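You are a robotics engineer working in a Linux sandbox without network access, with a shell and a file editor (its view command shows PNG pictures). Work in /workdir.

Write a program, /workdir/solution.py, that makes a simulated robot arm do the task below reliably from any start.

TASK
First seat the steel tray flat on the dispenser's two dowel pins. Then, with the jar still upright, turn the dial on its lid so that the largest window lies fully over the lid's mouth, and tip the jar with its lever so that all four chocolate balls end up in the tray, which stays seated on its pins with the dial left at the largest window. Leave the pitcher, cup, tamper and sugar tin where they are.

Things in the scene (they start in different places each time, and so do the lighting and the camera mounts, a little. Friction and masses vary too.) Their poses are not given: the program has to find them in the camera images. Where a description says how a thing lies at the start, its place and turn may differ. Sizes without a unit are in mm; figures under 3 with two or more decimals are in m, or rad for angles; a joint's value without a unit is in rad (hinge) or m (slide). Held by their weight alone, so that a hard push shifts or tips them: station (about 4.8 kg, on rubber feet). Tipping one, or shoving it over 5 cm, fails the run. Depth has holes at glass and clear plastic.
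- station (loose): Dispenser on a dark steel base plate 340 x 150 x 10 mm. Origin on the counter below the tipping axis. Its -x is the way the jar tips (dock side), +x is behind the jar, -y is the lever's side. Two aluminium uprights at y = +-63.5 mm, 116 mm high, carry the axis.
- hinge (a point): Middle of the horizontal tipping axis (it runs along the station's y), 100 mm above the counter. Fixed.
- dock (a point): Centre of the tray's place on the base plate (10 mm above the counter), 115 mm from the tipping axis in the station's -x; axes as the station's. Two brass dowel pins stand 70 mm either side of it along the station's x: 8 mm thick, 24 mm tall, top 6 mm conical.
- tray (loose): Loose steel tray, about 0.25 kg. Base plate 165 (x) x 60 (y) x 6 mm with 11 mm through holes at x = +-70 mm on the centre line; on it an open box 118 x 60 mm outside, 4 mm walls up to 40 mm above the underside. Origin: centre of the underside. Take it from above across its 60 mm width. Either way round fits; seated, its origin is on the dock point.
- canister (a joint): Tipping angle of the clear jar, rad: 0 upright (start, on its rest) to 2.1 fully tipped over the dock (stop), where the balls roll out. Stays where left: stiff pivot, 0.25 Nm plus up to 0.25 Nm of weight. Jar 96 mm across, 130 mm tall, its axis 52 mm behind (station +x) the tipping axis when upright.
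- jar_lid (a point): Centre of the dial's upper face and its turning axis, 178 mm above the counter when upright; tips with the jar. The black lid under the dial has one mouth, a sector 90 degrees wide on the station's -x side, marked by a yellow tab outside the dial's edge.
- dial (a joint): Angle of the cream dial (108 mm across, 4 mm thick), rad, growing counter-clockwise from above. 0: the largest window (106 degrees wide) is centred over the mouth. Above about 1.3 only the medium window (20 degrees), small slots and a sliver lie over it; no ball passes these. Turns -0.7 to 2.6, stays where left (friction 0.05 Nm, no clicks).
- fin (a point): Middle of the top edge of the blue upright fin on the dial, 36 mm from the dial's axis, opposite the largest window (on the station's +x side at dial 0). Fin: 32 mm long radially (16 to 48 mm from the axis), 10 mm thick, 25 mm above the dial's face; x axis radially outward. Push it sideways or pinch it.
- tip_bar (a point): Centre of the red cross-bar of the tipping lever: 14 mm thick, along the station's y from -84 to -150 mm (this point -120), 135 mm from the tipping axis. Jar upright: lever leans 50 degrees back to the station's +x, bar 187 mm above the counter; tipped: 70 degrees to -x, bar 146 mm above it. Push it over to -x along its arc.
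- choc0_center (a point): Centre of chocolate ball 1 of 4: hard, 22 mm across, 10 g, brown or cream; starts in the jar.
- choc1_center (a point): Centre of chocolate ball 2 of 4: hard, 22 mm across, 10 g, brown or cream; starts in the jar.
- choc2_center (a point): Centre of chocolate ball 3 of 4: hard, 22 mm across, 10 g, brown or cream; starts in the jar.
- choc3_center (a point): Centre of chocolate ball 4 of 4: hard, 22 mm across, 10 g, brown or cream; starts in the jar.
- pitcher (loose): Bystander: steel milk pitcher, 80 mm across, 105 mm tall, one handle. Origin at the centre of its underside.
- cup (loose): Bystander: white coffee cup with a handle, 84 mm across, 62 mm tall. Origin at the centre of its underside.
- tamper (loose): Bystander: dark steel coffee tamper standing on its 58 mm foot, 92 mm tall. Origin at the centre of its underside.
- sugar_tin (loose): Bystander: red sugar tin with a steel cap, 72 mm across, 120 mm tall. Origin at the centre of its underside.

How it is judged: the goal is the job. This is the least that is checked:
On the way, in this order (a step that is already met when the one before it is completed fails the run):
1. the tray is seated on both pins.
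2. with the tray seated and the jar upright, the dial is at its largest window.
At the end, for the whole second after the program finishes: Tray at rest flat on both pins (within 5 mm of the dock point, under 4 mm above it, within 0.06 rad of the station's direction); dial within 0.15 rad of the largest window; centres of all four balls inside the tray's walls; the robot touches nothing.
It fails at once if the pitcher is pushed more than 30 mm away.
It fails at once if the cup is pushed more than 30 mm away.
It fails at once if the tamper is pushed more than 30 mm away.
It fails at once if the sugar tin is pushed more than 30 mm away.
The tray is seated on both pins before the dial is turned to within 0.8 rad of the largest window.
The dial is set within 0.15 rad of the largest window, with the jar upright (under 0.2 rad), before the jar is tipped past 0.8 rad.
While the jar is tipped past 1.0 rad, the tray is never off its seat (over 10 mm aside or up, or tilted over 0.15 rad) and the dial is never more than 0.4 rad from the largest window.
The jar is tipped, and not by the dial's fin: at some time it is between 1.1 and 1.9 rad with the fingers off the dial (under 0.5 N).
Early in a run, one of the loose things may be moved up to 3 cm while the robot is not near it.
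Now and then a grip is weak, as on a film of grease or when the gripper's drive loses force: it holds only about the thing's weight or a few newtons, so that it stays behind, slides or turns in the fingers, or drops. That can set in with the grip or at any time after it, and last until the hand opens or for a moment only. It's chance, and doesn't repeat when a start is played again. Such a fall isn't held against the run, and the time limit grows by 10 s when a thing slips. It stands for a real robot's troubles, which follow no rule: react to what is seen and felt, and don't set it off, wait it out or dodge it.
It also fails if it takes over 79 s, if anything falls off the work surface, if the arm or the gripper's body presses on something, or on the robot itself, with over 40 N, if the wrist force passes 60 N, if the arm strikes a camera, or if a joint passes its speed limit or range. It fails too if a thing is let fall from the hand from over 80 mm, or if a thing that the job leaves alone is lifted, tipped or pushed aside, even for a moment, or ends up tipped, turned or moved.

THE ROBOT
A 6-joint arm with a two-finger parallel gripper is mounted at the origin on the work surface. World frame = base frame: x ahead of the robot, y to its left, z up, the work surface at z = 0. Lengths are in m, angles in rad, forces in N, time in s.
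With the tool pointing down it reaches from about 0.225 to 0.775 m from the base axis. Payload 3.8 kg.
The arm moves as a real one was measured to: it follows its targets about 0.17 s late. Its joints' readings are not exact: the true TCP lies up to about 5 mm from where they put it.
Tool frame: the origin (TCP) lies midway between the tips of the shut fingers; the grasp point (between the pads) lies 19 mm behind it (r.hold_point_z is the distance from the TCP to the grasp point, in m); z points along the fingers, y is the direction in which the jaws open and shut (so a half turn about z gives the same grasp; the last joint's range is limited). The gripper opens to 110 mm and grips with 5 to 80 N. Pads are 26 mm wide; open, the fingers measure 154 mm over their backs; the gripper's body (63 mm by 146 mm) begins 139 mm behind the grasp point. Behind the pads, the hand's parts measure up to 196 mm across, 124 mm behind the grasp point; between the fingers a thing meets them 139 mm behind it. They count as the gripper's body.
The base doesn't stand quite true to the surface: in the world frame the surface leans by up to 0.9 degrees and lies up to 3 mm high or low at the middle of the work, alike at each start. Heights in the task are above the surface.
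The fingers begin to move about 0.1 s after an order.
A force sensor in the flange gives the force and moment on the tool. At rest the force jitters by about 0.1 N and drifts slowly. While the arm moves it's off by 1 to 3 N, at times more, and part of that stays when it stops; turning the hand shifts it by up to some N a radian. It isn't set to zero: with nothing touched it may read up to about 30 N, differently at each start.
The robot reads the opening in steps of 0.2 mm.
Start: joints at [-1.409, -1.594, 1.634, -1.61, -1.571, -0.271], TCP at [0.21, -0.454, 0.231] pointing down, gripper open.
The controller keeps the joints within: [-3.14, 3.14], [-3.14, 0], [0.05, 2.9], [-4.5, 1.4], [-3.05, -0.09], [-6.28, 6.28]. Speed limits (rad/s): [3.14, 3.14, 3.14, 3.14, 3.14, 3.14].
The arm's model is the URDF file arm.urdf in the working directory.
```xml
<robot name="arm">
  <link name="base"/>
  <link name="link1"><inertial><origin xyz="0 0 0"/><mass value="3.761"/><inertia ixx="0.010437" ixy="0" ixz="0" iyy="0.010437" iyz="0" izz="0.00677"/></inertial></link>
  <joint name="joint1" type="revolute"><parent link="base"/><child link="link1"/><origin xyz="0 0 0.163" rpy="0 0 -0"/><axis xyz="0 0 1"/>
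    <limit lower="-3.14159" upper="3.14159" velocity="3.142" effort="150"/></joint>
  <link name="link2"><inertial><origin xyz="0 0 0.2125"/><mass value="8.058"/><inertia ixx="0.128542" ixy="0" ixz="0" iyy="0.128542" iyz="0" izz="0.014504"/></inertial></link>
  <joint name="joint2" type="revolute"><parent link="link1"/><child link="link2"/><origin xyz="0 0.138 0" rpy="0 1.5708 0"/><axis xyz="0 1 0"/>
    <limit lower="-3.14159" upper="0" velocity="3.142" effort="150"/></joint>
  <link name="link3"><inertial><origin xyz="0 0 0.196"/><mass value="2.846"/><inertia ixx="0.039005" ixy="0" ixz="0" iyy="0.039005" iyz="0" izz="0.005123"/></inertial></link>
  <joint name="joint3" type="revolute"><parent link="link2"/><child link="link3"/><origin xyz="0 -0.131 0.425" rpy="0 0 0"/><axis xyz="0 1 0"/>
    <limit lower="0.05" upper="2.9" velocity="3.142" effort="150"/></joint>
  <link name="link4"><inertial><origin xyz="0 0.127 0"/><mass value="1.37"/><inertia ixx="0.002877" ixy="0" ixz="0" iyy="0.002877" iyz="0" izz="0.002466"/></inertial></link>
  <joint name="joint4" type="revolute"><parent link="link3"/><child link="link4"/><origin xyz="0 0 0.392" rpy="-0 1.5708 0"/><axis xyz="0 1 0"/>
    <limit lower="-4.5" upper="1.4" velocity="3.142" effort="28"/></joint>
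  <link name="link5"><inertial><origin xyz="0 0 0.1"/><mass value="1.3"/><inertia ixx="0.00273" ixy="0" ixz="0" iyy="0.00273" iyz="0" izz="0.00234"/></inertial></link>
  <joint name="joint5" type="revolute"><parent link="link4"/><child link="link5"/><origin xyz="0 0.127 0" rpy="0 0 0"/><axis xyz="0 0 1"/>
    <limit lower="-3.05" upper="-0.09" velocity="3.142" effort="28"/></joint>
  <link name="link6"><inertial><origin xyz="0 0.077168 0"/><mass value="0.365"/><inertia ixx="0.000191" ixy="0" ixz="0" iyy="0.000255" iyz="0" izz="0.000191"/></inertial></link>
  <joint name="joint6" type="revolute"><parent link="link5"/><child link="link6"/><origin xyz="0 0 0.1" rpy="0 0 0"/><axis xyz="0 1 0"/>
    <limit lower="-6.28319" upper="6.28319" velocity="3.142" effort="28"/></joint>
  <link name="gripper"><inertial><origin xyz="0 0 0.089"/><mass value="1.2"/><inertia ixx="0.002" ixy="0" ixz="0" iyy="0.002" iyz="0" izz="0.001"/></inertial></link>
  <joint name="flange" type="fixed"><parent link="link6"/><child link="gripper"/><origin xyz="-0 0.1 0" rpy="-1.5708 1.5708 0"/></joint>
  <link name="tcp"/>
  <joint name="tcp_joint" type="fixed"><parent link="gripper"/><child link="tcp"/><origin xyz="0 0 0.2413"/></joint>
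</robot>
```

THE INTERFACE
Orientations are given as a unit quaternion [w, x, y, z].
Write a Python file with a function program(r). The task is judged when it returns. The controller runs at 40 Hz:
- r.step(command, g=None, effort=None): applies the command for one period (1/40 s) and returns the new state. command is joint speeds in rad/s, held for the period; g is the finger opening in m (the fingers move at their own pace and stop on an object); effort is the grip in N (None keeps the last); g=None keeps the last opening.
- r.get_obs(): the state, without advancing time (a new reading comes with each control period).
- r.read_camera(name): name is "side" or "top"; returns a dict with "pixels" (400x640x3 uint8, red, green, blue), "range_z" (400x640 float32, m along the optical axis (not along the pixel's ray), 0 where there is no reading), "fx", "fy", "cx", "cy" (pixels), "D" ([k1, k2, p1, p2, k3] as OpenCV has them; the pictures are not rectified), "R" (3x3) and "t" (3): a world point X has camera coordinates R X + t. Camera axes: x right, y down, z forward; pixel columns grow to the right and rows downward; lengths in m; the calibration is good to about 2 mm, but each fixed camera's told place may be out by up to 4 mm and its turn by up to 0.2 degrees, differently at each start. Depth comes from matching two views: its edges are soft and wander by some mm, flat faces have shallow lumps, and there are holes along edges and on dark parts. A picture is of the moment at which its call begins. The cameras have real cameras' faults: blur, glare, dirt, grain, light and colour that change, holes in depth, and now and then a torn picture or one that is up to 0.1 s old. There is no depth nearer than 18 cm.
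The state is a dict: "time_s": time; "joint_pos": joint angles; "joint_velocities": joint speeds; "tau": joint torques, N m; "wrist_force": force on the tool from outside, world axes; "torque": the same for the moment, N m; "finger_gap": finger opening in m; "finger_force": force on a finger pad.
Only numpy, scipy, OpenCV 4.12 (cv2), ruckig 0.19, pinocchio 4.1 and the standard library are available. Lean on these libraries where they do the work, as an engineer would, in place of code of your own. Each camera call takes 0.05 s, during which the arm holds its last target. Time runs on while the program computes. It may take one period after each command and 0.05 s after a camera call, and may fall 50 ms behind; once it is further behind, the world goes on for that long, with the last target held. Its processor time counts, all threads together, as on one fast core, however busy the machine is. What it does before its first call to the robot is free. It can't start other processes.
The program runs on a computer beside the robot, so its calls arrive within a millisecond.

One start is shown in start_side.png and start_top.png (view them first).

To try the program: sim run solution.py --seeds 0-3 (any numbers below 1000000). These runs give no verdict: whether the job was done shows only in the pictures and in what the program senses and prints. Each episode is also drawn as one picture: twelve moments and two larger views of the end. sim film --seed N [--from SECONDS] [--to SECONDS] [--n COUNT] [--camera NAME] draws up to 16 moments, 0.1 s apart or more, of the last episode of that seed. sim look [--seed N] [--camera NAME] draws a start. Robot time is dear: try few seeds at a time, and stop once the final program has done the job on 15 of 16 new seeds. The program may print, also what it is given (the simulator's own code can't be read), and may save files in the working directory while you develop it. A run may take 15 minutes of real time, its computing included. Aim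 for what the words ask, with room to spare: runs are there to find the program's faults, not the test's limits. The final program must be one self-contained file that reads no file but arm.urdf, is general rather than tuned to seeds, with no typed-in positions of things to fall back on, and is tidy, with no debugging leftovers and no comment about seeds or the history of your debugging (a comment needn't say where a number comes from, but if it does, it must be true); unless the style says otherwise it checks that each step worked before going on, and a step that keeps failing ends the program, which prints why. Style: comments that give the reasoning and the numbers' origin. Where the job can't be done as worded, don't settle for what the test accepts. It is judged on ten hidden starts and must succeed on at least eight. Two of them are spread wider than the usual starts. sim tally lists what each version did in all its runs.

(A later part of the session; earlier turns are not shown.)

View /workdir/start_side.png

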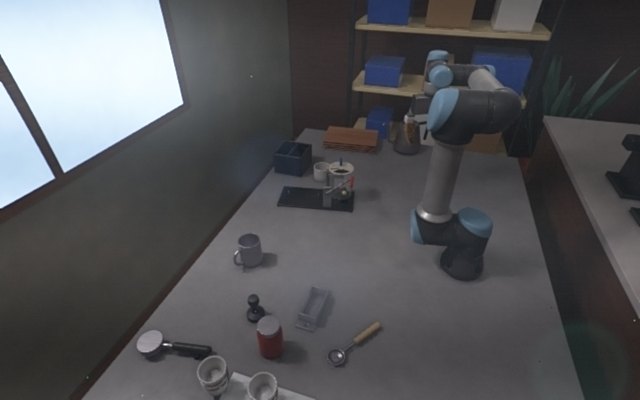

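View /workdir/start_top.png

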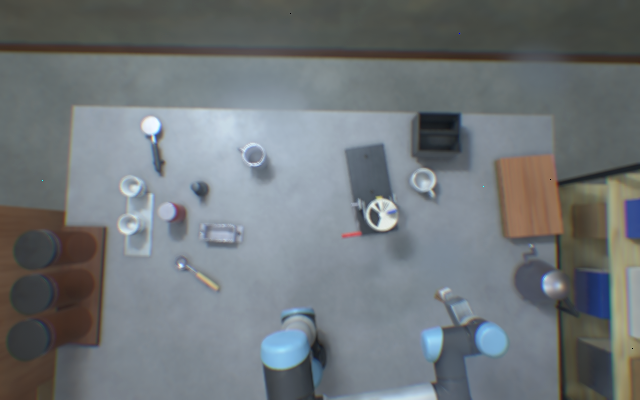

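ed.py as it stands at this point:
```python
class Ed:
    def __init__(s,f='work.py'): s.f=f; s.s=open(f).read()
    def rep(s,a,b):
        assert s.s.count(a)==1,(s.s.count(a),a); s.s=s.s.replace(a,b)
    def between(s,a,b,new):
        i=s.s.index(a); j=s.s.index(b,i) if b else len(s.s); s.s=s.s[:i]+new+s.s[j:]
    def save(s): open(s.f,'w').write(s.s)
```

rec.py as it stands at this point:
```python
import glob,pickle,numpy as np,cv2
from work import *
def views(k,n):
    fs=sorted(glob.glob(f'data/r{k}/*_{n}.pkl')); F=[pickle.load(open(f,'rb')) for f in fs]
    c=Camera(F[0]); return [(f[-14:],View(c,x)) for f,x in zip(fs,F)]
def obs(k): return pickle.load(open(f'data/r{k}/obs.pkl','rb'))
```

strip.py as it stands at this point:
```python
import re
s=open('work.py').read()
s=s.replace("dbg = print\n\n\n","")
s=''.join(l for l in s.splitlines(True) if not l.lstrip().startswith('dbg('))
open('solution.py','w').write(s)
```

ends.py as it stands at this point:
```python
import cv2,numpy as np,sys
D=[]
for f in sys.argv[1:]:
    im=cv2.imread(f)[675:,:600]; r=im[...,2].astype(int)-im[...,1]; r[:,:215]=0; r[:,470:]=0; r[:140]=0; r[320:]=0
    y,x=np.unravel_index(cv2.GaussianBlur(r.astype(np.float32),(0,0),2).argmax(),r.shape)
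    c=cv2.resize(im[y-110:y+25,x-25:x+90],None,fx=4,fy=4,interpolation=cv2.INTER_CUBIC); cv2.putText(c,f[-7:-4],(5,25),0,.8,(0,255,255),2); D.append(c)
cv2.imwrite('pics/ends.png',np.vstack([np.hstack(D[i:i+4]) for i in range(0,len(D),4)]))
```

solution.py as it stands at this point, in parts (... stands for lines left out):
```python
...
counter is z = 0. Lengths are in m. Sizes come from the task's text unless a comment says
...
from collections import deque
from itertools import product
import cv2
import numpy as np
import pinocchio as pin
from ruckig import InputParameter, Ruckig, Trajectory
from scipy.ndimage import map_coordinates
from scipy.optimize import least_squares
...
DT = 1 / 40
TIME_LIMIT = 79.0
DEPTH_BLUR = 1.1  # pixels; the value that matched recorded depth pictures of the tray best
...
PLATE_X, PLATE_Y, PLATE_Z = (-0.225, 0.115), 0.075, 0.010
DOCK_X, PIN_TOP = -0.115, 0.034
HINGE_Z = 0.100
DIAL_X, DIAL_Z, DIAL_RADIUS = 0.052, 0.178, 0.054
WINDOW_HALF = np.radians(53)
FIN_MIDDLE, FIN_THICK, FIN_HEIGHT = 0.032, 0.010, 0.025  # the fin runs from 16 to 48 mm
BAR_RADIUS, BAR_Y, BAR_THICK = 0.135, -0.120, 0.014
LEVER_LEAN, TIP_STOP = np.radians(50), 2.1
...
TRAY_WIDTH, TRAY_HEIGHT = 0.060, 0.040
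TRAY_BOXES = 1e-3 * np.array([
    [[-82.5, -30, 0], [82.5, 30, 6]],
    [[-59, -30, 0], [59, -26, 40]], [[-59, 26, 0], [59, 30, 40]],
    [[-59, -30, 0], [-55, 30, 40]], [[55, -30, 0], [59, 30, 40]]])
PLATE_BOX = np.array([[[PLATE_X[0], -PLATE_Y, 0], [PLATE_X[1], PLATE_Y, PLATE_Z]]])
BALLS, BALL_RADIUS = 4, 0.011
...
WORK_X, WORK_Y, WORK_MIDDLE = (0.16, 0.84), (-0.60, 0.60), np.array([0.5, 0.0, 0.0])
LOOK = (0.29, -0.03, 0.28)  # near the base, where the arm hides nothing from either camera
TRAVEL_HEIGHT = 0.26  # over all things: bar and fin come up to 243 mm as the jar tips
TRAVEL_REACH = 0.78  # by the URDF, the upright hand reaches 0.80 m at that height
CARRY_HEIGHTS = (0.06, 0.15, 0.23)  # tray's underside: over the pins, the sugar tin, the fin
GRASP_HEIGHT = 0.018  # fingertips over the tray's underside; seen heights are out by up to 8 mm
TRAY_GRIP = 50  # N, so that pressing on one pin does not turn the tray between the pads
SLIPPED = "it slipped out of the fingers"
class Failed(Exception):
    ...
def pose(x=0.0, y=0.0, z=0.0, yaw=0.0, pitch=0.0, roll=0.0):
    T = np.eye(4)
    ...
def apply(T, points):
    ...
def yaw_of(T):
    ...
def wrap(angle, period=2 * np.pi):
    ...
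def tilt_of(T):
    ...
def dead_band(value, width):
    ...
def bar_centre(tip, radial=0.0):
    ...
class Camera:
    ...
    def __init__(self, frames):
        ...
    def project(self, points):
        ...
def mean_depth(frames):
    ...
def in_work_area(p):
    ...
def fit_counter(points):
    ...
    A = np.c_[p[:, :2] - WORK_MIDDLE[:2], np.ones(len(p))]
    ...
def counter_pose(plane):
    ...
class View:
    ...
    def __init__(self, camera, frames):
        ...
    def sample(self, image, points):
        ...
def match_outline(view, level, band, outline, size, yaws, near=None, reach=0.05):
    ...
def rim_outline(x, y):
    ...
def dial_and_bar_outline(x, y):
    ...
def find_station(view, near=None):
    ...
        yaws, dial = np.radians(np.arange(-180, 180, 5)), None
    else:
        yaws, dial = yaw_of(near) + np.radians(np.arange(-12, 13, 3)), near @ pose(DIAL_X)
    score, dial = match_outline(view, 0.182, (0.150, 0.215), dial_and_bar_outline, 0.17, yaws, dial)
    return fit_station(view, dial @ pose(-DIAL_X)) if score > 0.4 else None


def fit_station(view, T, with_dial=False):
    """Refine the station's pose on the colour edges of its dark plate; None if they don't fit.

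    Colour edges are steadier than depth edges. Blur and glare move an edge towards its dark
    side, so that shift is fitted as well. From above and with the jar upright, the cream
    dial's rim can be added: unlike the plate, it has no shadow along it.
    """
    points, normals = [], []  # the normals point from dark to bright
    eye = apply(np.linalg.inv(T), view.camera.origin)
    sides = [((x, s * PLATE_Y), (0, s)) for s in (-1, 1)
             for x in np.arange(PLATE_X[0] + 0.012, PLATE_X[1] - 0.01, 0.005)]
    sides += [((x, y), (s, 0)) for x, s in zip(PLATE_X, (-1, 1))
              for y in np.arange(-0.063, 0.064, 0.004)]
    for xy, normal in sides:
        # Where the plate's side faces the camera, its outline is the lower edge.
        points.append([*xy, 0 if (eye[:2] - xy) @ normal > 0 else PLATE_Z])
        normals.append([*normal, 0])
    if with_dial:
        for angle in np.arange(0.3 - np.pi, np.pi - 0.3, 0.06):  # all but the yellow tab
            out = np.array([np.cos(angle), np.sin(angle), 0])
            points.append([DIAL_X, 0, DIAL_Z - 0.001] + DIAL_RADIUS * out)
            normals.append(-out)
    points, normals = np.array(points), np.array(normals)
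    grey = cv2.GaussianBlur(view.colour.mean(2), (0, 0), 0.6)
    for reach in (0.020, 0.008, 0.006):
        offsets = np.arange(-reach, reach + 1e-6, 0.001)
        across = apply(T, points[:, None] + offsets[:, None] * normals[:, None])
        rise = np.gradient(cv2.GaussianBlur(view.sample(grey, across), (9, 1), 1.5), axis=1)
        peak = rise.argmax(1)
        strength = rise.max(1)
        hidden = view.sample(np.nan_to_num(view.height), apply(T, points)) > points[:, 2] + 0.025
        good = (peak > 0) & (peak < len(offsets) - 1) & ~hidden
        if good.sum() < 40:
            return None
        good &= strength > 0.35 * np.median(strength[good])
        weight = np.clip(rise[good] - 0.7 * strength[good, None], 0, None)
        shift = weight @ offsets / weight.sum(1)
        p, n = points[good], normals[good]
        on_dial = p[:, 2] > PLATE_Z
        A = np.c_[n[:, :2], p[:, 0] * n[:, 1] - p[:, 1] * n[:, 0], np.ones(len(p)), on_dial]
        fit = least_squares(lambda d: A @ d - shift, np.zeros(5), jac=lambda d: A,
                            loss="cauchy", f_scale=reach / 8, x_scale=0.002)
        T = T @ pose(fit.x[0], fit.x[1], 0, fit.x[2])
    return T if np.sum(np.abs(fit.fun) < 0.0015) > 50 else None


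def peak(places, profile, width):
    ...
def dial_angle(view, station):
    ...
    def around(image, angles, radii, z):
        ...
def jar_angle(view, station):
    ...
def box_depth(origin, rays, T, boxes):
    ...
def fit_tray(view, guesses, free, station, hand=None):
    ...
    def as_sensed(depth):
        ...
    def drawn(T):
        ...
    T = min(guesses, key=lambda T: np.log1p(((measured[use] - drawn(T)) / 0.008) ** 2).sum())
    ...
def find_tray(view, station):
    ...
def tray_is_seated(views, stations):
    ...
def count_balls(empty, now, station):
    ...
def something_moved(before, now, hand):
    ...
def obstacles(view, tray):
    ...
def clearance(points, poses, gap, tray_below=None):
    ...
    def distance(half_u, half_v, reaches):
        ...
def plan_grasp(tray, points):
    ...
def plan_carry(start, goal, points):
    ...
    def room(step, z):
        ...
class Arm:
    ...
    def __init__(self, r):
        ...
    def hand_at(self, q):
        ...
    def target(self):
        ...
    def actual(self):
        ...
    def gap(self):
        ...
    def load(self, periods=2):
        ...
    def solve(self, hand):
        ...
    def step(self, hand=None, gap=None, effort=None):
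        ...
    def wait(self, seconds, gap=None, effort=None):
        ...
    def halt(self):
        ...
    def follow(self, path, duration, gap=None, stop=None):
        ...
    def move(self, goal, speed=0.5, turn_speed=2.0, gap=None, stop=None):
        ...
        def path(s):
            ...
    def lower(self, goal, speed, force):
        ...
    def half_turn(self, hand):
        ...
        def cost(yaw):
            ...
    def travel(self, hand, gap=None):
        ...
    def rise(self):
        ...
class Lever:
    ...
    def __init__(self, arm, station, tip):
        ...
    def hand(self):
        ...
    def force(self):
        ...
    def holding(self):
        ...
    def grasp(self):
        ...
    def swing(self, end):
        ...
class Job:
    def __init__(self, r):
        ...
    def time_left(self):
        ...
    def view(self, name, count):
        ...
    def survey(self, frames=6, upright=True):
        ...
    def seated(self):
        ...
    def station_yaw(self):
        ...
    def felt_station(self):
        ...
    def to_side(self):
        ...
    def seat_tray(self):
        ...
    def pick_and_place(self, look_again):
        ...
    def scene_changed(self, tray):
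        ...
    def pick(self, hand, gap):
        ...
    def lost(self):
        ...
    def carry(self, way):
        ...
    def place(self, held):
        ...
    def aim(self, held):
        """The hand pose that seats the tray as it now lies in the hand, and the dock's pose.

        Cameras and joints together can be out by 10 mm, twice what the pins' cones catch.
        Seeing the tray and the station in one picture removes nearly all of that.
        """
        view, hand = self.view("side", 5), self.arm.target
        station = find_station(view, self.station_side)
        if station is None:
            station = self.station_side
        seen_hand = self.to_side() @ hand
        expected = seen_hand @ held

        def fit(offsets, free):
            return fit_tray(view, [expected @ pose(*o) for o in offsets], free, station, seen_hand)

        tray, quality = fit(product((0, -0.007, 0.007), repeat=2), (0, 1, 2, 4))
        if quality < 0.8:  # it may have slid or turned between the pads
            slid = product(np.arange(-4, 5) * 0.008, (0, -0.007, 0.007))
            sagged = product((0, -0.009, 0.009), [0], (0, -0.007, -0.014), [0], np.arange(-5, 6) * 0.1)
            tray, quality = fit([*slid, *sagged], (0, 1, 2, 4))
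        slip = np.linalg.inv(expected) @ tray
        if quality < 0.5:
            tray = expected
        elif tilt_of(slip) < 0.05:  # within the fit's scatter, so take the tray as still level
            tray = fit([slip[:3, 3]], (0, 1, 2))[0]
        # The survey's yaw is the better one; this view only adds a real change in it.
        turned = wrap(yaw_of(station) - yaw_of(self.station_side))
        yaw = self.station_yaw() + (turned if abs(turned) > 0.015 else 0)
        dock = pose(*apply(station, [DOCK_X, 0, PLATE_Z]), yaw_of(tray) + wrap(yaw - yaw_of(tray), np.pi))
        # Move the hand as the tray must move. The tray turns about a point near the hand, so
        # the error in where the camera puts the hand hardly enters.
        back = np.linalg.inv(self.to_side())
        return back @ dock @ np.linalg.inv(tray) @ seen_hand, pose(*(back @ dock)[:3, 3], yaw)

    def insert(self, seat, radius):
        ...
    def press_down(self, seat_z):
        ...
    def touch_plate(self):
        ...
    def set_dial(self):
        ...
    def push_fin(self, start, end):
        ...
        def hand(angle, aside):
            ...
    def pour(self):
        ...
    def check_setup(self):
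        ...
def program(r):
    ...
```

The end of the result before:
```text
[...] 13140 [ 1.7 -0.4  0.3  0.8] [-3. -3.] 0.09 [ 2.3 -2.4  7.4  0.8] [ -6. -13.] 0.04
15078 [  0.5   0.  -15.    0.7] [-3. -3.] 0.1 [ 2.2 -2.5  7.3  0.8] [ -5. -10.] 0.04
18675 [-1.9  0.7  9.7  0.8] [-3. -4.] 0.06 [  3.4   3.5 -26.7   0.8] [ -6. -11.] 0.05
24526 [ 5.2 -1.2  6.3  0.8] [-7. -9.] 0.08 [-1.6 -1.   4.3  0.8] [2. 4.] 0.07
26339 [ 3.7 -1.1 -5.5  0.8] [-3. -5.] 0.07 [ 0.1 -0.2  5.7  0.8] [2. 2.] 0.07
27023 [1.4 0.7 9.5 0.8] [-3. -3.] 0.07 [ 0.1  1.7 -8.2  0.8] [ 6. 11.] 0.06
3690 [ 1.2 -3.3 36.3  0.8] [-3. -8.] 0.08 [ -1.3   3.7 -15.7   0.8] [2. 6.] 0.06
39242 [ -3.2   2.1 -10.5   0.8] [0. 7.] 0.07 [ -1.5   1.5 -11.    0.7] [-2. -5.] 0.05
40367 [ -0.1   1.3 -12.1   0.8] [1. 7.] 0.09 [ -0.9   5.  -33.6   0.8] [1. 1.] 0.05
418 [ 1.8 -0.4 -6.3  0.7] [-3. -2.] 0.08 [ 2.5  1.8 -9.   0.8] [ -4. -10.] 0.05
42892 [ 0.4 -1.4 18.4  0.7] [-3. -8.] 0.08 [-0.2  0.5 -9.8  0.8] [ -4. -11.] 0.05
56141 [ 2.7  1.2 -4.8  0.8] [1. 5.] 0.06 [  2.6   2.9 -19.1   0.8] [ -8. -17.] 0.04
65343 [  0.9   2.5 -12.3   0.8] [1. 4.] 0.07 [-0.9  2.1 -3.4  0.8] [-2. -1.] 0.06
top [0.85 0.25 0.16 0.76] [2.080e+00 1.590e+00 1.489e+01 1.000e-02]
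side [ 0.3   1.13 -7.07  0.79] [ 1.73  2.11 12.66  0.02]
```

```bash
cd /workdir; python3 - <<'E'
from ed import Ed
e=Ed()
e.between("def plate_by_depth","    points, normals = [], []",'''def fit_station(view, T, with_dial=False):
    """Refine the station's pose on its plate; None if neither depth nor colour fits.

    Depth is sure but good only to about 2 mm, as its edges wander. Colour edges are finer, but
    glare can wipe them out, so they are used only where they agree with depth.
    """
    hidden = cv2.dilate((view.height > 0.022).astype(np.uint8), np.ones((5, 5), np.uint8))
    guesses = [T @ pose(x, y) for x, y in product((0, -0.008, 0.008), repeat=2)]
    by_depth, quality = fit_depth(view, PLATE_BOX, guesses, (0, 1, 3), hidden)
    if quality < 0.5:
        return fit_edges(view, T, with_dial)
    by_colour = fit_edges(view, by_depth, with_dial)
    return by_depth if by_colour is None or dock_shift(by_depth, by_colour) > 0.008 else by_colour


def dock_shift(station, other):
    return np.linalg.norm(apply(other - station, [DOCK_X, 0, 0]))


def fit_edges(view, start, with_dial):
    """The station's pose from the colour edges of its dark plate; None if too few fit.

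    Blur and glare move an edge towards its dark side, so that shift is fitted as well. From
    above and with the jar upright, the cream dial's rim can be added: it has no shadow along it.
    """
    T = start
''')
e.rep("for reach in (0.020, 0.008, 0.006):","for reach in (0.014, 0.008, 0.006):")
e.rep("""        fit = least_squares(lambda d: A @ d - shift,""","""        # Five more rows hold at its start value whatever the edges that are seen leave open.
        prior, back = np.diag([1, 1, 0.1, 3, 1]), np.linalg.inv(T) @ start
        A, shift = np.r_[A, prior], np.r_[shift, prior @ [*back[:2, 3], yaw_of(back), 0, 0]]
        fit = least_squares(lambda d: A @ d - shift,""")
e.rep("""        peak = rise.argmax(1)
        strength = rise.max(1)
""","""        place, strength = rise.argmax(1), rise.max(1)
""")
e.rep("(peak > 0) & (peak < len(offsets) - 1)","(place > 0) & (place < len(offsets) - 1)")
e.rep("""        if station is None:
            station = self.station_side
""","""        if station is None or dock_shift(station, self.station_side) < 0.008:
            station = self.station_side  # not moved, and the survey's view of it was clearer
""")
e.rep("""        # The survey's yaw is the better one; this view only adds a real change in it.
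        turned = wrap(yaw_of(station) - yaw_of(self.station_side))
        yaw = self.station_yaw() + (turned if abs(turned) > 0.015 else 0)
""","""        yaw = self.station_yaw() + wrap(yaw_of(station) - yaw_of(self.station_side))
""")
e.rep("removes nearly all of that.","leaves about 2 mm of that.")
e.save()
E
cat > v18.py <<'E'
from rec import *
import os,old,work
work.dbg=lambda *a:0
for k in sorted(d[1:] for d in os.listdir('data') if d[0]=='r'):
  Tv=views(k,'top'); Wv=views(k,'side'); o=[]
  for i in (0,-1):
    T=Tv[i][1];W=Wv[i][1]
    A=find_station(T)
    if A is None: continue
    S=fit_station(T,A,True); Ss=fit_station(W,S); S0=old.fit_station(T,old.find_station(T),True); Ss0=old.fit_station(W,S0); F=find_station(W,Ss)
    o+=[np.round([dock_shift(S,S0)*1e3,wrap(yaw_of(S)-yaw_of(S0))*1e3,dock_shift(Ss,Ss0)*1e3,wrap(yaw_of(Ss)-yaw_of(Ss0))*1e3,dock_shift(F,Ss)*1e3,wrap(yaw_of(S)-yaw_of(Ss))*1e3],1)]
  tr=find_tray(Tv[0][1],S)
  print(k,*o,tr is not None, tray_is_seated((T,W),(S,Ss)))
E
OMP_NUM_THREADS=1 python3 v18.py; python3 strip.py; awk 'length>112{print FNR": "length}' solution.py
```

```text
100768 [ 0.   0.1  0.   0.2  0.  -6.9] [ 0.   0.1  0.   0.1  0.  -3.7] True True
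103320 [ 0.  -0.1  0.1 -0.4  0.   7.3] [ 0.1 -0.3  0.  -0.3  0.  14.6] False False
13140 [ 0.  -0.   0.   0.2  0.  -8.7] [ 0.  -0.1  0.  -0.2  0.  -3.7] True True
15078 [ 0.  -0.1  0.1  0.2  0.  -3. ] [ 0.  -0.2 10.  -2.5  0.   2.9] True False
18675 [  0.    0.2   0.1  -0.5   0.  -10.5] [ 0.  -0.1  0.  -0.3  0.  -7. ] True True
24526 [ 0.   0.1  0.   0.1  0.  -3. ] [ 0.   0.   0.   0.   0.  -2.7] True True
26339 [ 0.   0.   0.   0.2  0.  -3.2] [ 0.  -0.   0.   0.1  0.  -2.6] False True
27023 [  0.    0.3   0.   -0.1   0.  -10.6] [ 0.   0.2  0.   0.2  0.  -6.2] True True
3690 [  0.    0.3   0.   -0.2   0.  -12.4] [ 0.   0.1  0.  -0.2  0.  -9.4] True True
39242 [ 0.  -0.1  0.  -0.1  0.  -0.5] [ 0.  -0.1  0.1 -0.   0.  -1.9] True True
40367 [  0.   -0.1   0.    0.3   0.  -11.3] [ 0.  -0.   0.   0.2  0.  -6.7] True True
418 [ 0.  -0.2  0.  -0.1  0.  -1.8] [ 0.  -0.1  0.  -0.4  0.   0.7] True True
42892 [  0.    0.2   0.   -0.3   0.  -10.1] [ 0.   0.1  0.  -0.2  0.  -8.2] True True
56141 [ 0.  -0.1  0.1  0.1  0.   1.7] [ 0.  -0.1  0.1 -0.1  0.   5.7] True True
65343 [ 0.  -0.1  0.   0.   0.  -0.4] [ 0.  -0.2  0.   0.2  0.   0.5] True True
```

```bash
cd /workdir; sim run solution.py --seeds 301,400-407 | grep -v drawn
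```

```text
seed 301: ran (51.1 s, 1.55 s of it while the program computed)
  peaks (forces smoothed over 0.04 s; joint_speed as a share of its limit): {'wrist_N': 14.82, 'joint_speed': 0.82}
  printed:
    The tray is not seated yet: something was moved
    The tray is seated
    The dial is at 1.80 rad
    The dial is at 0.02 rad
    Done: the tray is seated, the dial is open and four balls are in the tray.
seed 400: ran (53.75 s, 1.65 s of it while the program computed)
  peaks (forces smoothed over 0.04 s; joint_speed as a share of its limit): {'wrist_N': 14.46, 'joint_speed': 0.82}
  printed:
    The tray is not seated yet: something was moved
    The tray is seated
    The dial is at 1.50 rad
    The dial is at 0.01 rad
    Done: the tray is seated, the dial is open and four balls are in the tray.
seed 401: ran (50.77 s, 1.54 s of it while the program computed)
  peaks (forces smoothed over 0.04 s; joint_speed as a share of its limit): {'wrist_N': 14.43, 'joint_speed': 0.67}
  printed:
    The tray is not seated yet: something was moved
    The tray is seated
    The dial is at 2.04 rad
    The dial is at -0.03 rad
    Done: the tray is seated, the dial is open and four balls are in the tray.
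seed 402: ran (51.53 s, 1.46 s of it while the program computed)
  peaks (forces smoothed over 0.04 s; joint_speed as a share of its limit): {'wrist_N': 15.31, 'joint_speed': 0.82}
  printed:
    The tray is not seated yet: something was moved
    The tray is seated
    The dial is at 2.11 rad
    The dial is at 0.02 rad
    Done: the tray is seated, the dial is open and four balls are in the tray.
seed 403: ran (50.37 s, 1.22 s of it while the program computed)
  peaks (forces smoothed over 0.04 s; joint_speed as a share of its limit): {'wrist_N': 15.31, 'joint_speed': 0.79}
  printed:
    The tray is not seated yet: something was moved
    The tray is seated
    The dial is at 2.13 rad
    The dial is at 0.02 rad
    Done: the tray is seated, the dial is open and four balls are in the tray.
seed 404: ran (50.7 s, 1.55 s of it while the program computed)
  peaks (forces smoothed over 0.04 s; joint_speed as a share of its limit): {'wrist_N': 14.84, 'joint_speed': 0.82}
  printed:
    The tray is not seated yet: something was moved
    The tray is seated
    The dial is at 1.74 rad
    The dial is at -0.05 rad
    Done: the tray is seated, the dial is open and four balls are in the tray.
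seed 405: ran (46.28 s, 0.91 s of it while the program computed)
  peaks (forces smoothed over 0.04 s; joint_speed as a share of its limit): {'wrist_N': 14.41, 'joint_speed': 0.7}
  printed:
    The tray is seated
    The dial is at 1.42 rad
    The dial is at -0.00 rad
    Done: the tray is seated, the dial is open and four balls are in the tray.
seed 406: ran (51.28 s, 1.41 s of it while the program computed)
  peaks (forces smoothed over 0.04 s; joint_speed as a share of its limit): {'wrist_N': 15.57, 'joint_speed': 0.7}
  printed:
    The tray is not seated yet: something was moved
    The tray is seated
    The dial is at 1.75 rad
    The dial is at -0.01 rad
    Done: the tray is seated, the dial is open and four balls are in the tray.
seed 407: ran (47.21 s, 1.06 s of it while the program computed)
  peaks (forces smoothed over 0.04 s; joint_speed as a share of its limit): {'wrist_N': 14.21, 'joint_speed': 0.71}
  printed:
    The grip is not firm: opening again
    The tray is seated
    The dial is at 1.43 rad
    The dial is at 0.02 rad
    Done: the tray is seated, the dial is open and four balls are in the tray.
9 run
```

```bash
cd /workdir; sim run solution.py --seeds 408-415 | grep -v drawn; python3 ends.py $(ls pics/film_*_4[01][0-9].png | sort -t_ -k3); sim tally solution.py | tail -20
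```

View /workdir/pics/ends.png

```text
seed 408: ran (53.14 s, 1.44 s of it while the program computed)
  peaks (forces smoothed over 0.04 s; joint_speed as a share of its limit): {'wrist_N': 14.39, 'joint_speed': 0.82}
  printed:
    The tray is not seated yet: something was moved
    The tray is seated
    The dial is at 1.56 rad
    The dial is at 0.06 rad
    Done: the tray is seated, the dial is open and four balls are in the tray.
seed 409: ran (47.38 s, 0.9 s of it while the program computed)
  peaks (forces smoothed over 0.04 s; joint_speed as a share of its limit): {'wrist_N': 14.53, 'joint_speed': 0.67}
  printed:
    The tray is seated
    The dial is at 1.61 rad
    The dial is at 0.00 rad
    Done: the tray is seated, the dial is open and four balls are in the tray.
seed 410: ran (51.15 s, 1.38 s of it while the program computed)
  peaks (forces smoothed over 0.04 s; joint_speed as a share of its limit): {'wrist_N': 14.15, 'joint_speed': 0.81}
  printed:
    The tray is not seated yet: something was moved
    The tray is seated
    The dial is at 2.08 rad
    The dial is at 0.01 rad
    Done: the tray is seated, the dial is open and four balls are in the tray.
seed 411: ran (57.67 s, 1.29 s of it while the program computed)
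  peaks (forces smoothed over 0.04 s; joint_speed as a share of its limit): {'wrist_N': 14.4, 'joint_speed': 0.82}
  printed:
    The tray is not seated yet: something was moved
    The tray stopped 15 mm above its seat
    The tray is seated
    The dial is at 1.99 rad
    The dial is at -0.00 rad
    Done: the tray is seated, the dial is open and four balls are in the tray.
seed 412: ran (71.53 s, 1.82 s of it while the program computed)
  peaks (forces smoothed over 0.04 s; joint_speed as a share of its limit): {'wrist_N': 17.8, 'joint_speed': 0.76}
  printed:
    The tray is not seated yet: something was moved
    The tray is seated
    The dial is at 1.76 rad
    The dial is at -0.00 rad
    3 of 4 balls are seen in the tray
    Done: the tray is seated, the dial is open and four balls are in the tray.
seed 413: ran (54.43 s, 1.5 s of it while the program computed)
  peaks (forces smoothed over 0.04 s; joint_speed as a share of its limit): {'wrist_N': 14.55, 'joint_speed': 0.78}
  printed:
    The tray is not seated yet: something was moved
    The tray is seated
    The dial is at 1.83 rad
    The dial is at 0.00 rad
    Done: the tray is seated, the dial is open and four balls are in the tray.
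seed 414: ran (57.72 s, 1.77 s of it while the program computed)
  peaks (forces smoothed over 0.04 s; joint_speed as a share of its limit): {'wrist_N': 14.72, 'joint_speed': 0.65}
  printed:
    The tray is not seated yet: something was moved
    The tray is seated
    The dial is at 1.70 rad
    The dial is at -0.10 rad
    The dial is at -0.00 rad
    Done: the tray is seated, the dial is open and four balls are in the tray.
seed 415: ran (45.73 s, 0.95 s of it while the program computed)
  peaks (forces smoothed over 0.04 s; joint_speed as a share of its limit): {'wrist_N': 14.6, 'joint_speed': 0.82}
  printed:
    The tray is seated
    The dial is at 1.71 rad
    The dial is at -0.04 rad
    Done: the tray is seated, the dial is open and four balls are in the tray.
8 run
versions 1-5: 13 runs
version 6, dev.py: 8 runs, on seeds 2-5,11-14; peak wrist force 15 N, highest fall 112 mm, largest shift of a thing to be left alone 0 mm
version 7, i1.py: 1 runs, on seeds 8; peak wrist force 15 N, highest fall 96 mm, largest shift of a thing to be left alone 0 mm
version 8, i2.py: 1 runs, on seeds 9; peak wrist force 15 N, highest fall 1 mm, largest shift of a thing to be left alone 0 mm
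version 9, i3.py: 1 runs, on seeds 10; peak wrist force 12 N, highest fall 0 mm, largest shift of a thing to be left alone 0 mm
version 10, i2.py: 1 runs, on seeds 9; peak wrist force 22 N, highest fall 84 mm, largest shift of a thing to be left alone 0 mm
version 11, i3.py: 1 runs, on seeds 10; peak wrist force 15 N, highest fall 87 mm, largest shift of a thing to be left alone 0 mm
version 12, solution.py: 4 runs, on seeds 11,100-102; peak wrist force 15 N, highest fall 95 mm, largest shift of a thing to be left alone 0 mm
version 13, i4.py: 1 runs, on seeds 5; peak wrist force 18 N, highest fall 96 mm, largest shift of a thing to be left alone 0 mm
version 14, solution.py: 8 runs, on seeds 200-207; peak wrist force 15 N, highest fall 112 mm, largest shift of a thing to be left alone 0 mm
version 15, solution.py: 8 runs, on seeds 300-307; peak wrist force 15 N, highest fall 100 mm, largest shift of a thing to be left alone 0 mm
version 16, i5.py: 2 runs, on seeds 301,305; peak wrist force 6 N, highest fall 0 mm, largest shift of a thing to be left alone 0 mm
version 17, solution.py as it stands: 17 runs, on seeds 301,400-415; peak wrist force 18 N, highest fall 103 mm, largest shift of a thing to be left alone 0 mm
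```

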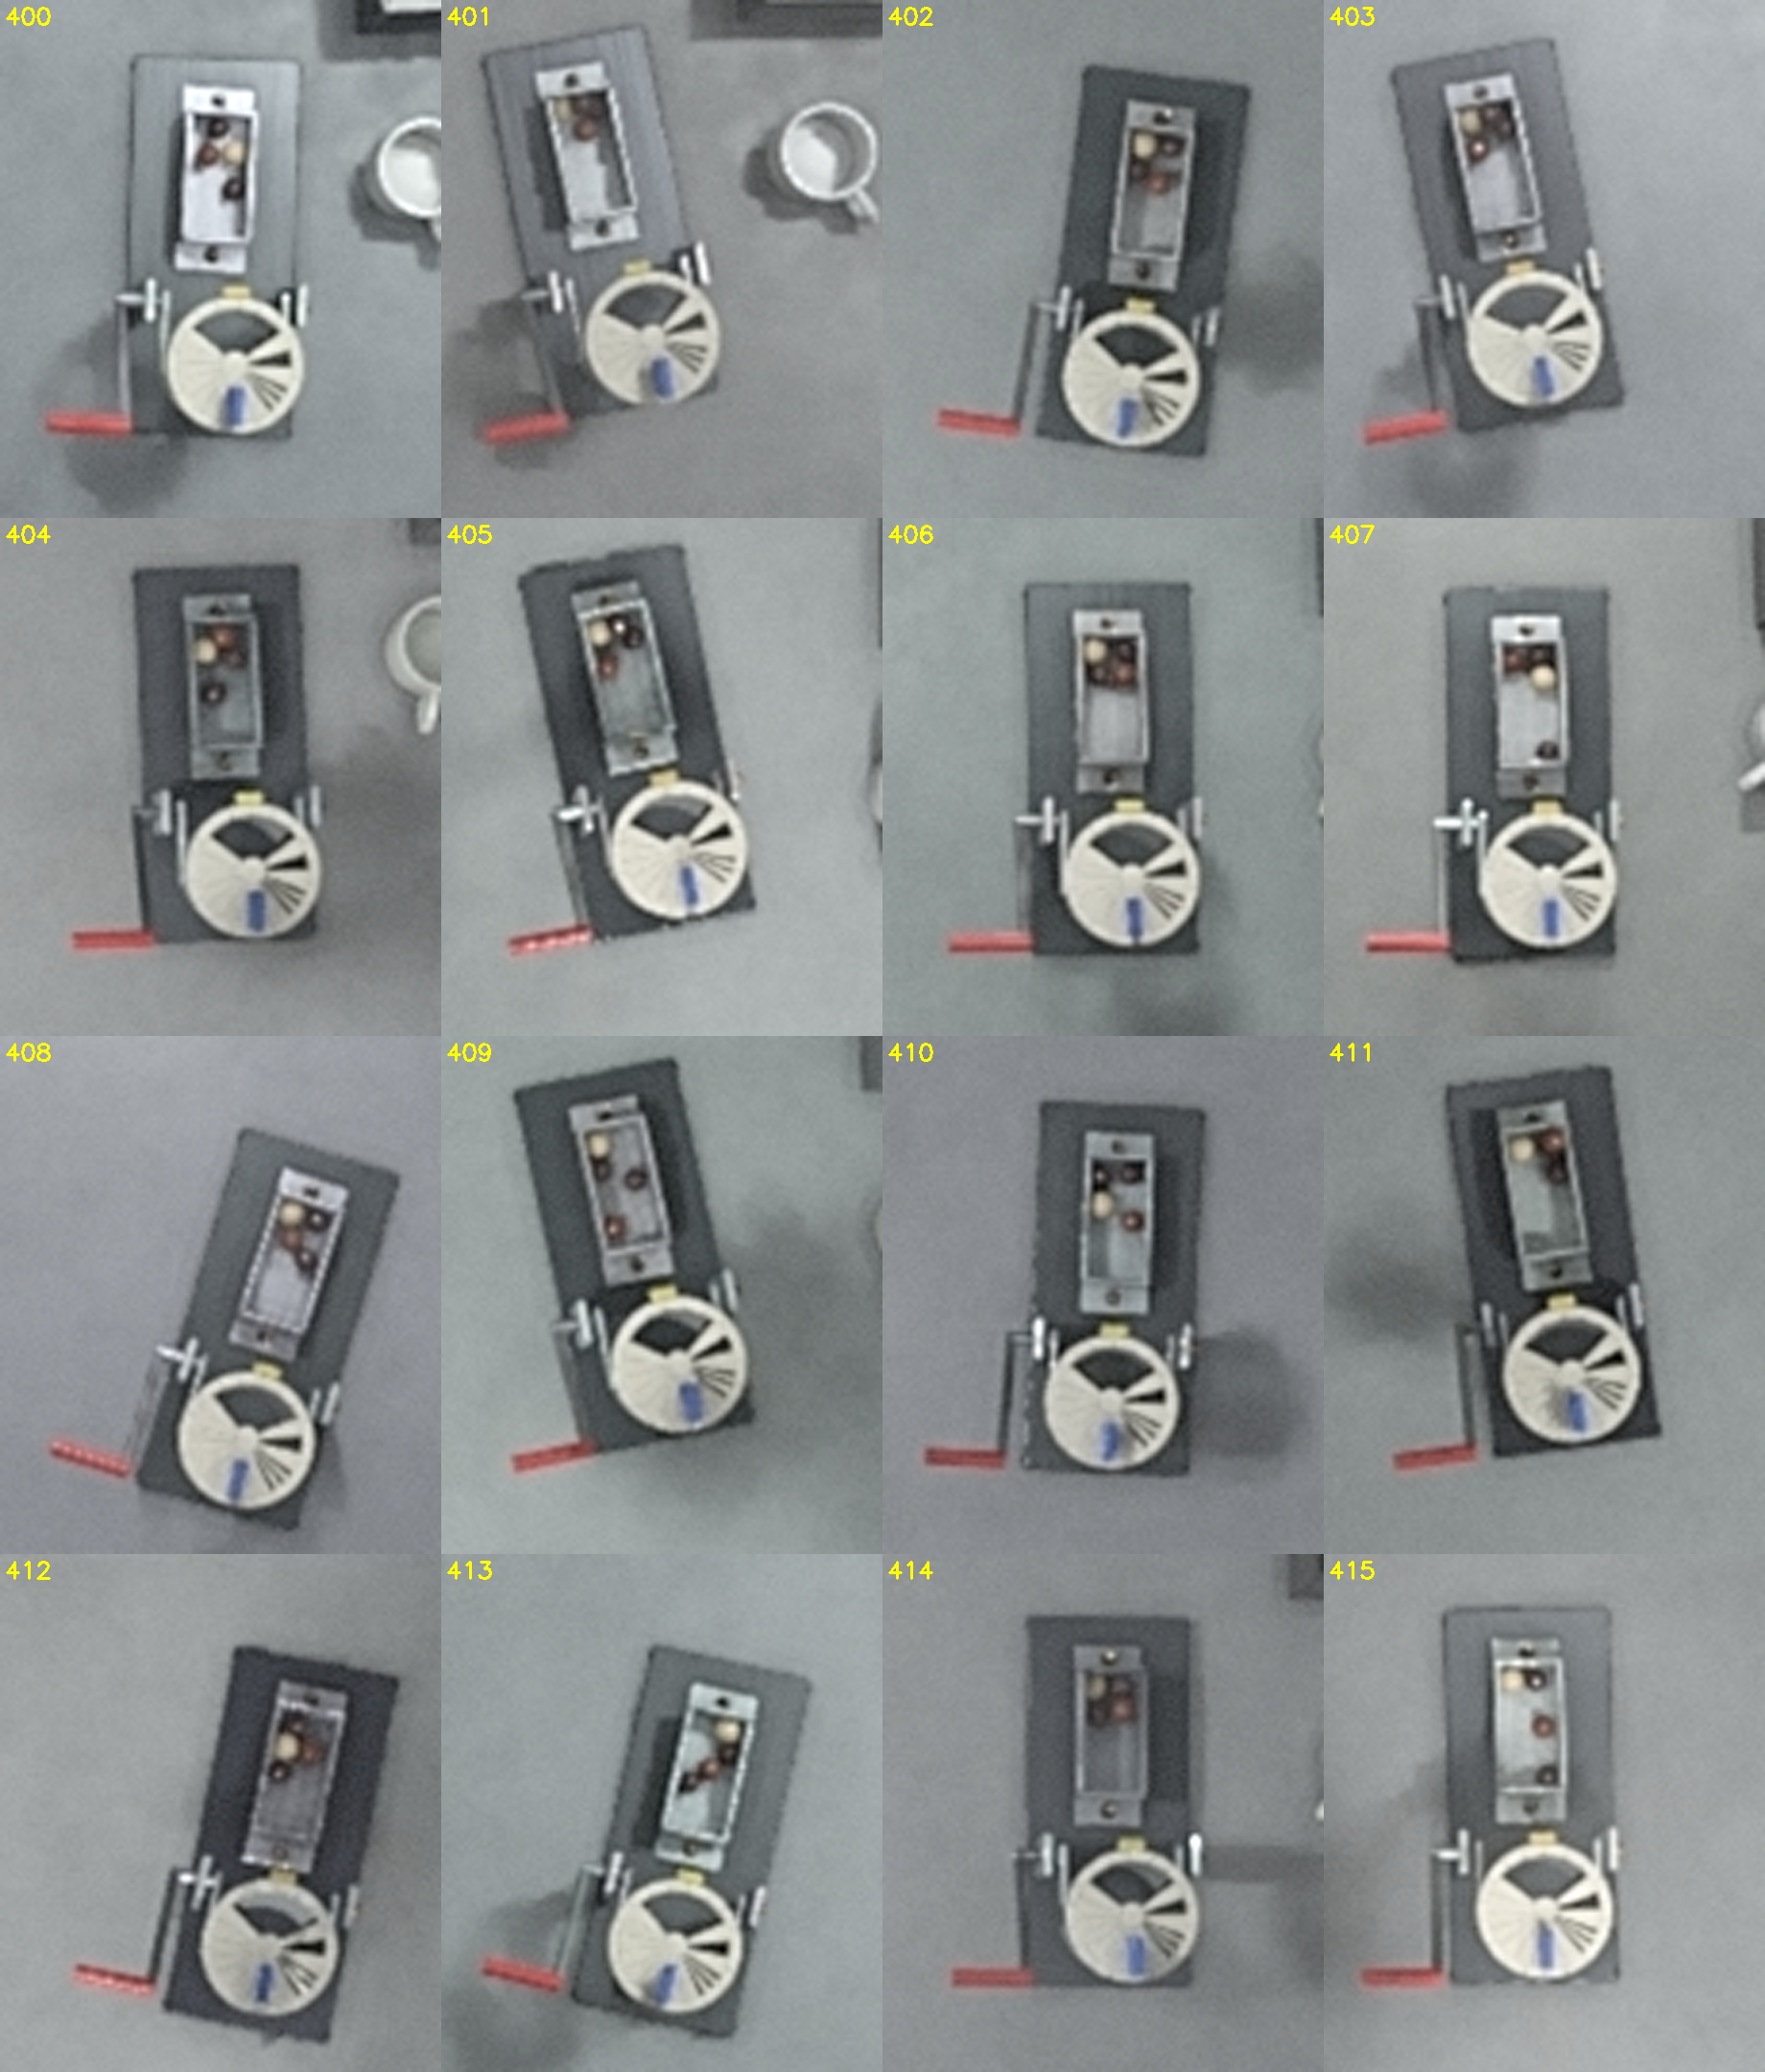

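```bash
cd /workdir; python3 - <<'E'
import cv2,numpy as np,glob
D=[];E=[]
for s in(401,403,405,411,414):
    full=cv2.imread(sorted(glob.glob(f'pics/film_*_{s}.png'))[-1]); im=full[675:,:600]
    r=im[...,2].astype(int)-im[...,1]; r[:,:215]=0; r[:,470:]=0; r[:140]=0; r[320:]=0
    y,x=np.unravel_index(cv2.GaussianBlur(r.astype(np.float32),(0,0),2).argmax(),r.shape)
    c=im[y-100:y-45,x-5:x+50].astype(float); D.append(cv2.resize(np.clip((c/255)**.65*280,0,255).astype(np.uint8),(385,385),interpolation=cv2.INTER_LANCZOS4))
    c=full[675+165:675+275,600+240:600+370].astype(float); E.append(cv2.resize(np.clip((c/255)**.7*290,0,255).astype(np.uint8),(385,326),interpolation=cv2.INTER_LANCZOS4))
cv2.imwrite('pics/e2.png',np.vstack([np.hstack(D),np.hstack(E)]))
E
sim film --seed 412 --from 48.5 --to 70 --n 2 --camera top
```

View /workdir/pics/e2.png

```text
picture: /workdir/pics/part_1_412.png
```

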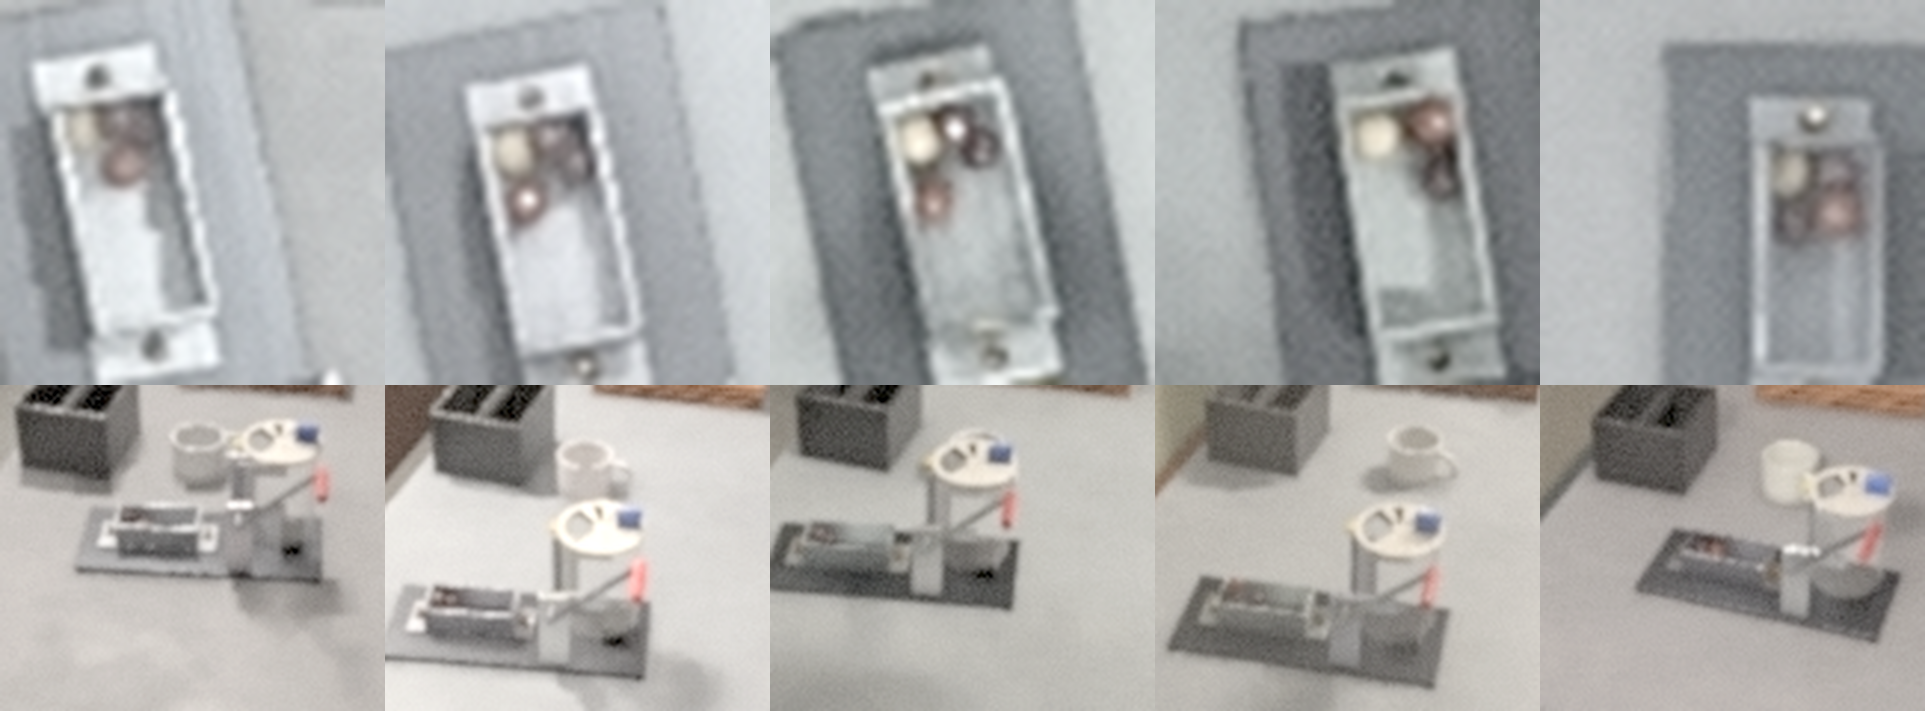

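View /workdir/pics/part_1_412.png

```bash
cd /workdir; mkdir -p dev; mv v*.py i[0-9].py inj.py dev.py work.py old.py p1.py t1.py u.py rec.py ed.py strip.py ends.py grab.py dev/; rm -rf data __pycache__; grep -n -i -e dbg -e seed -e 'open(' solution.py; wc -l solution.py; sim tally solution.py | tail -1; ls
```

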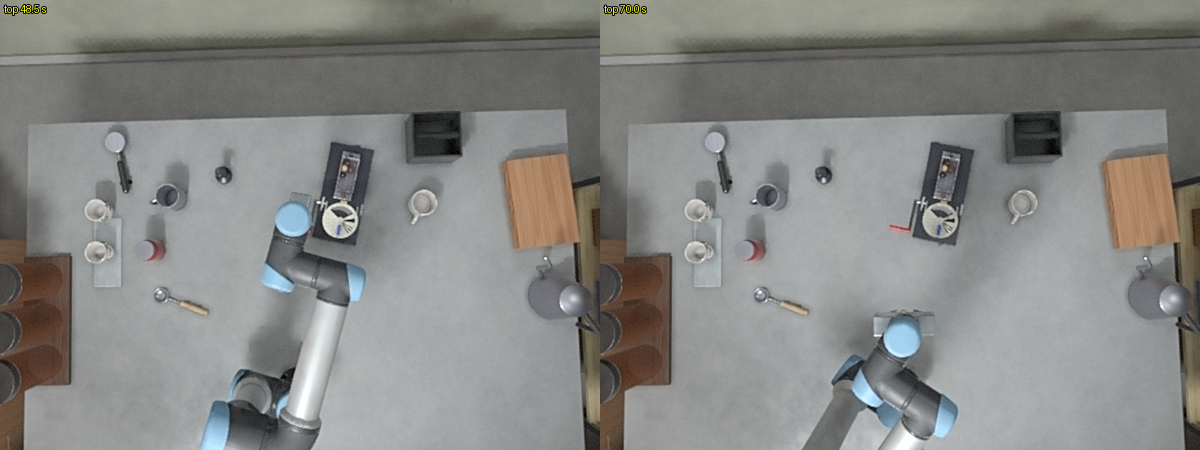

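```text
1110 solution.py
version 17, solution.py as it stands: 17 runs, on seeds 301,400-415; peak wrist force 18 N, highest fall 103 mm, largest shift of a thing to be left alone 0 mm
arm.urdf
dev
pics
solution.py
start_side.png
start_top.png
```

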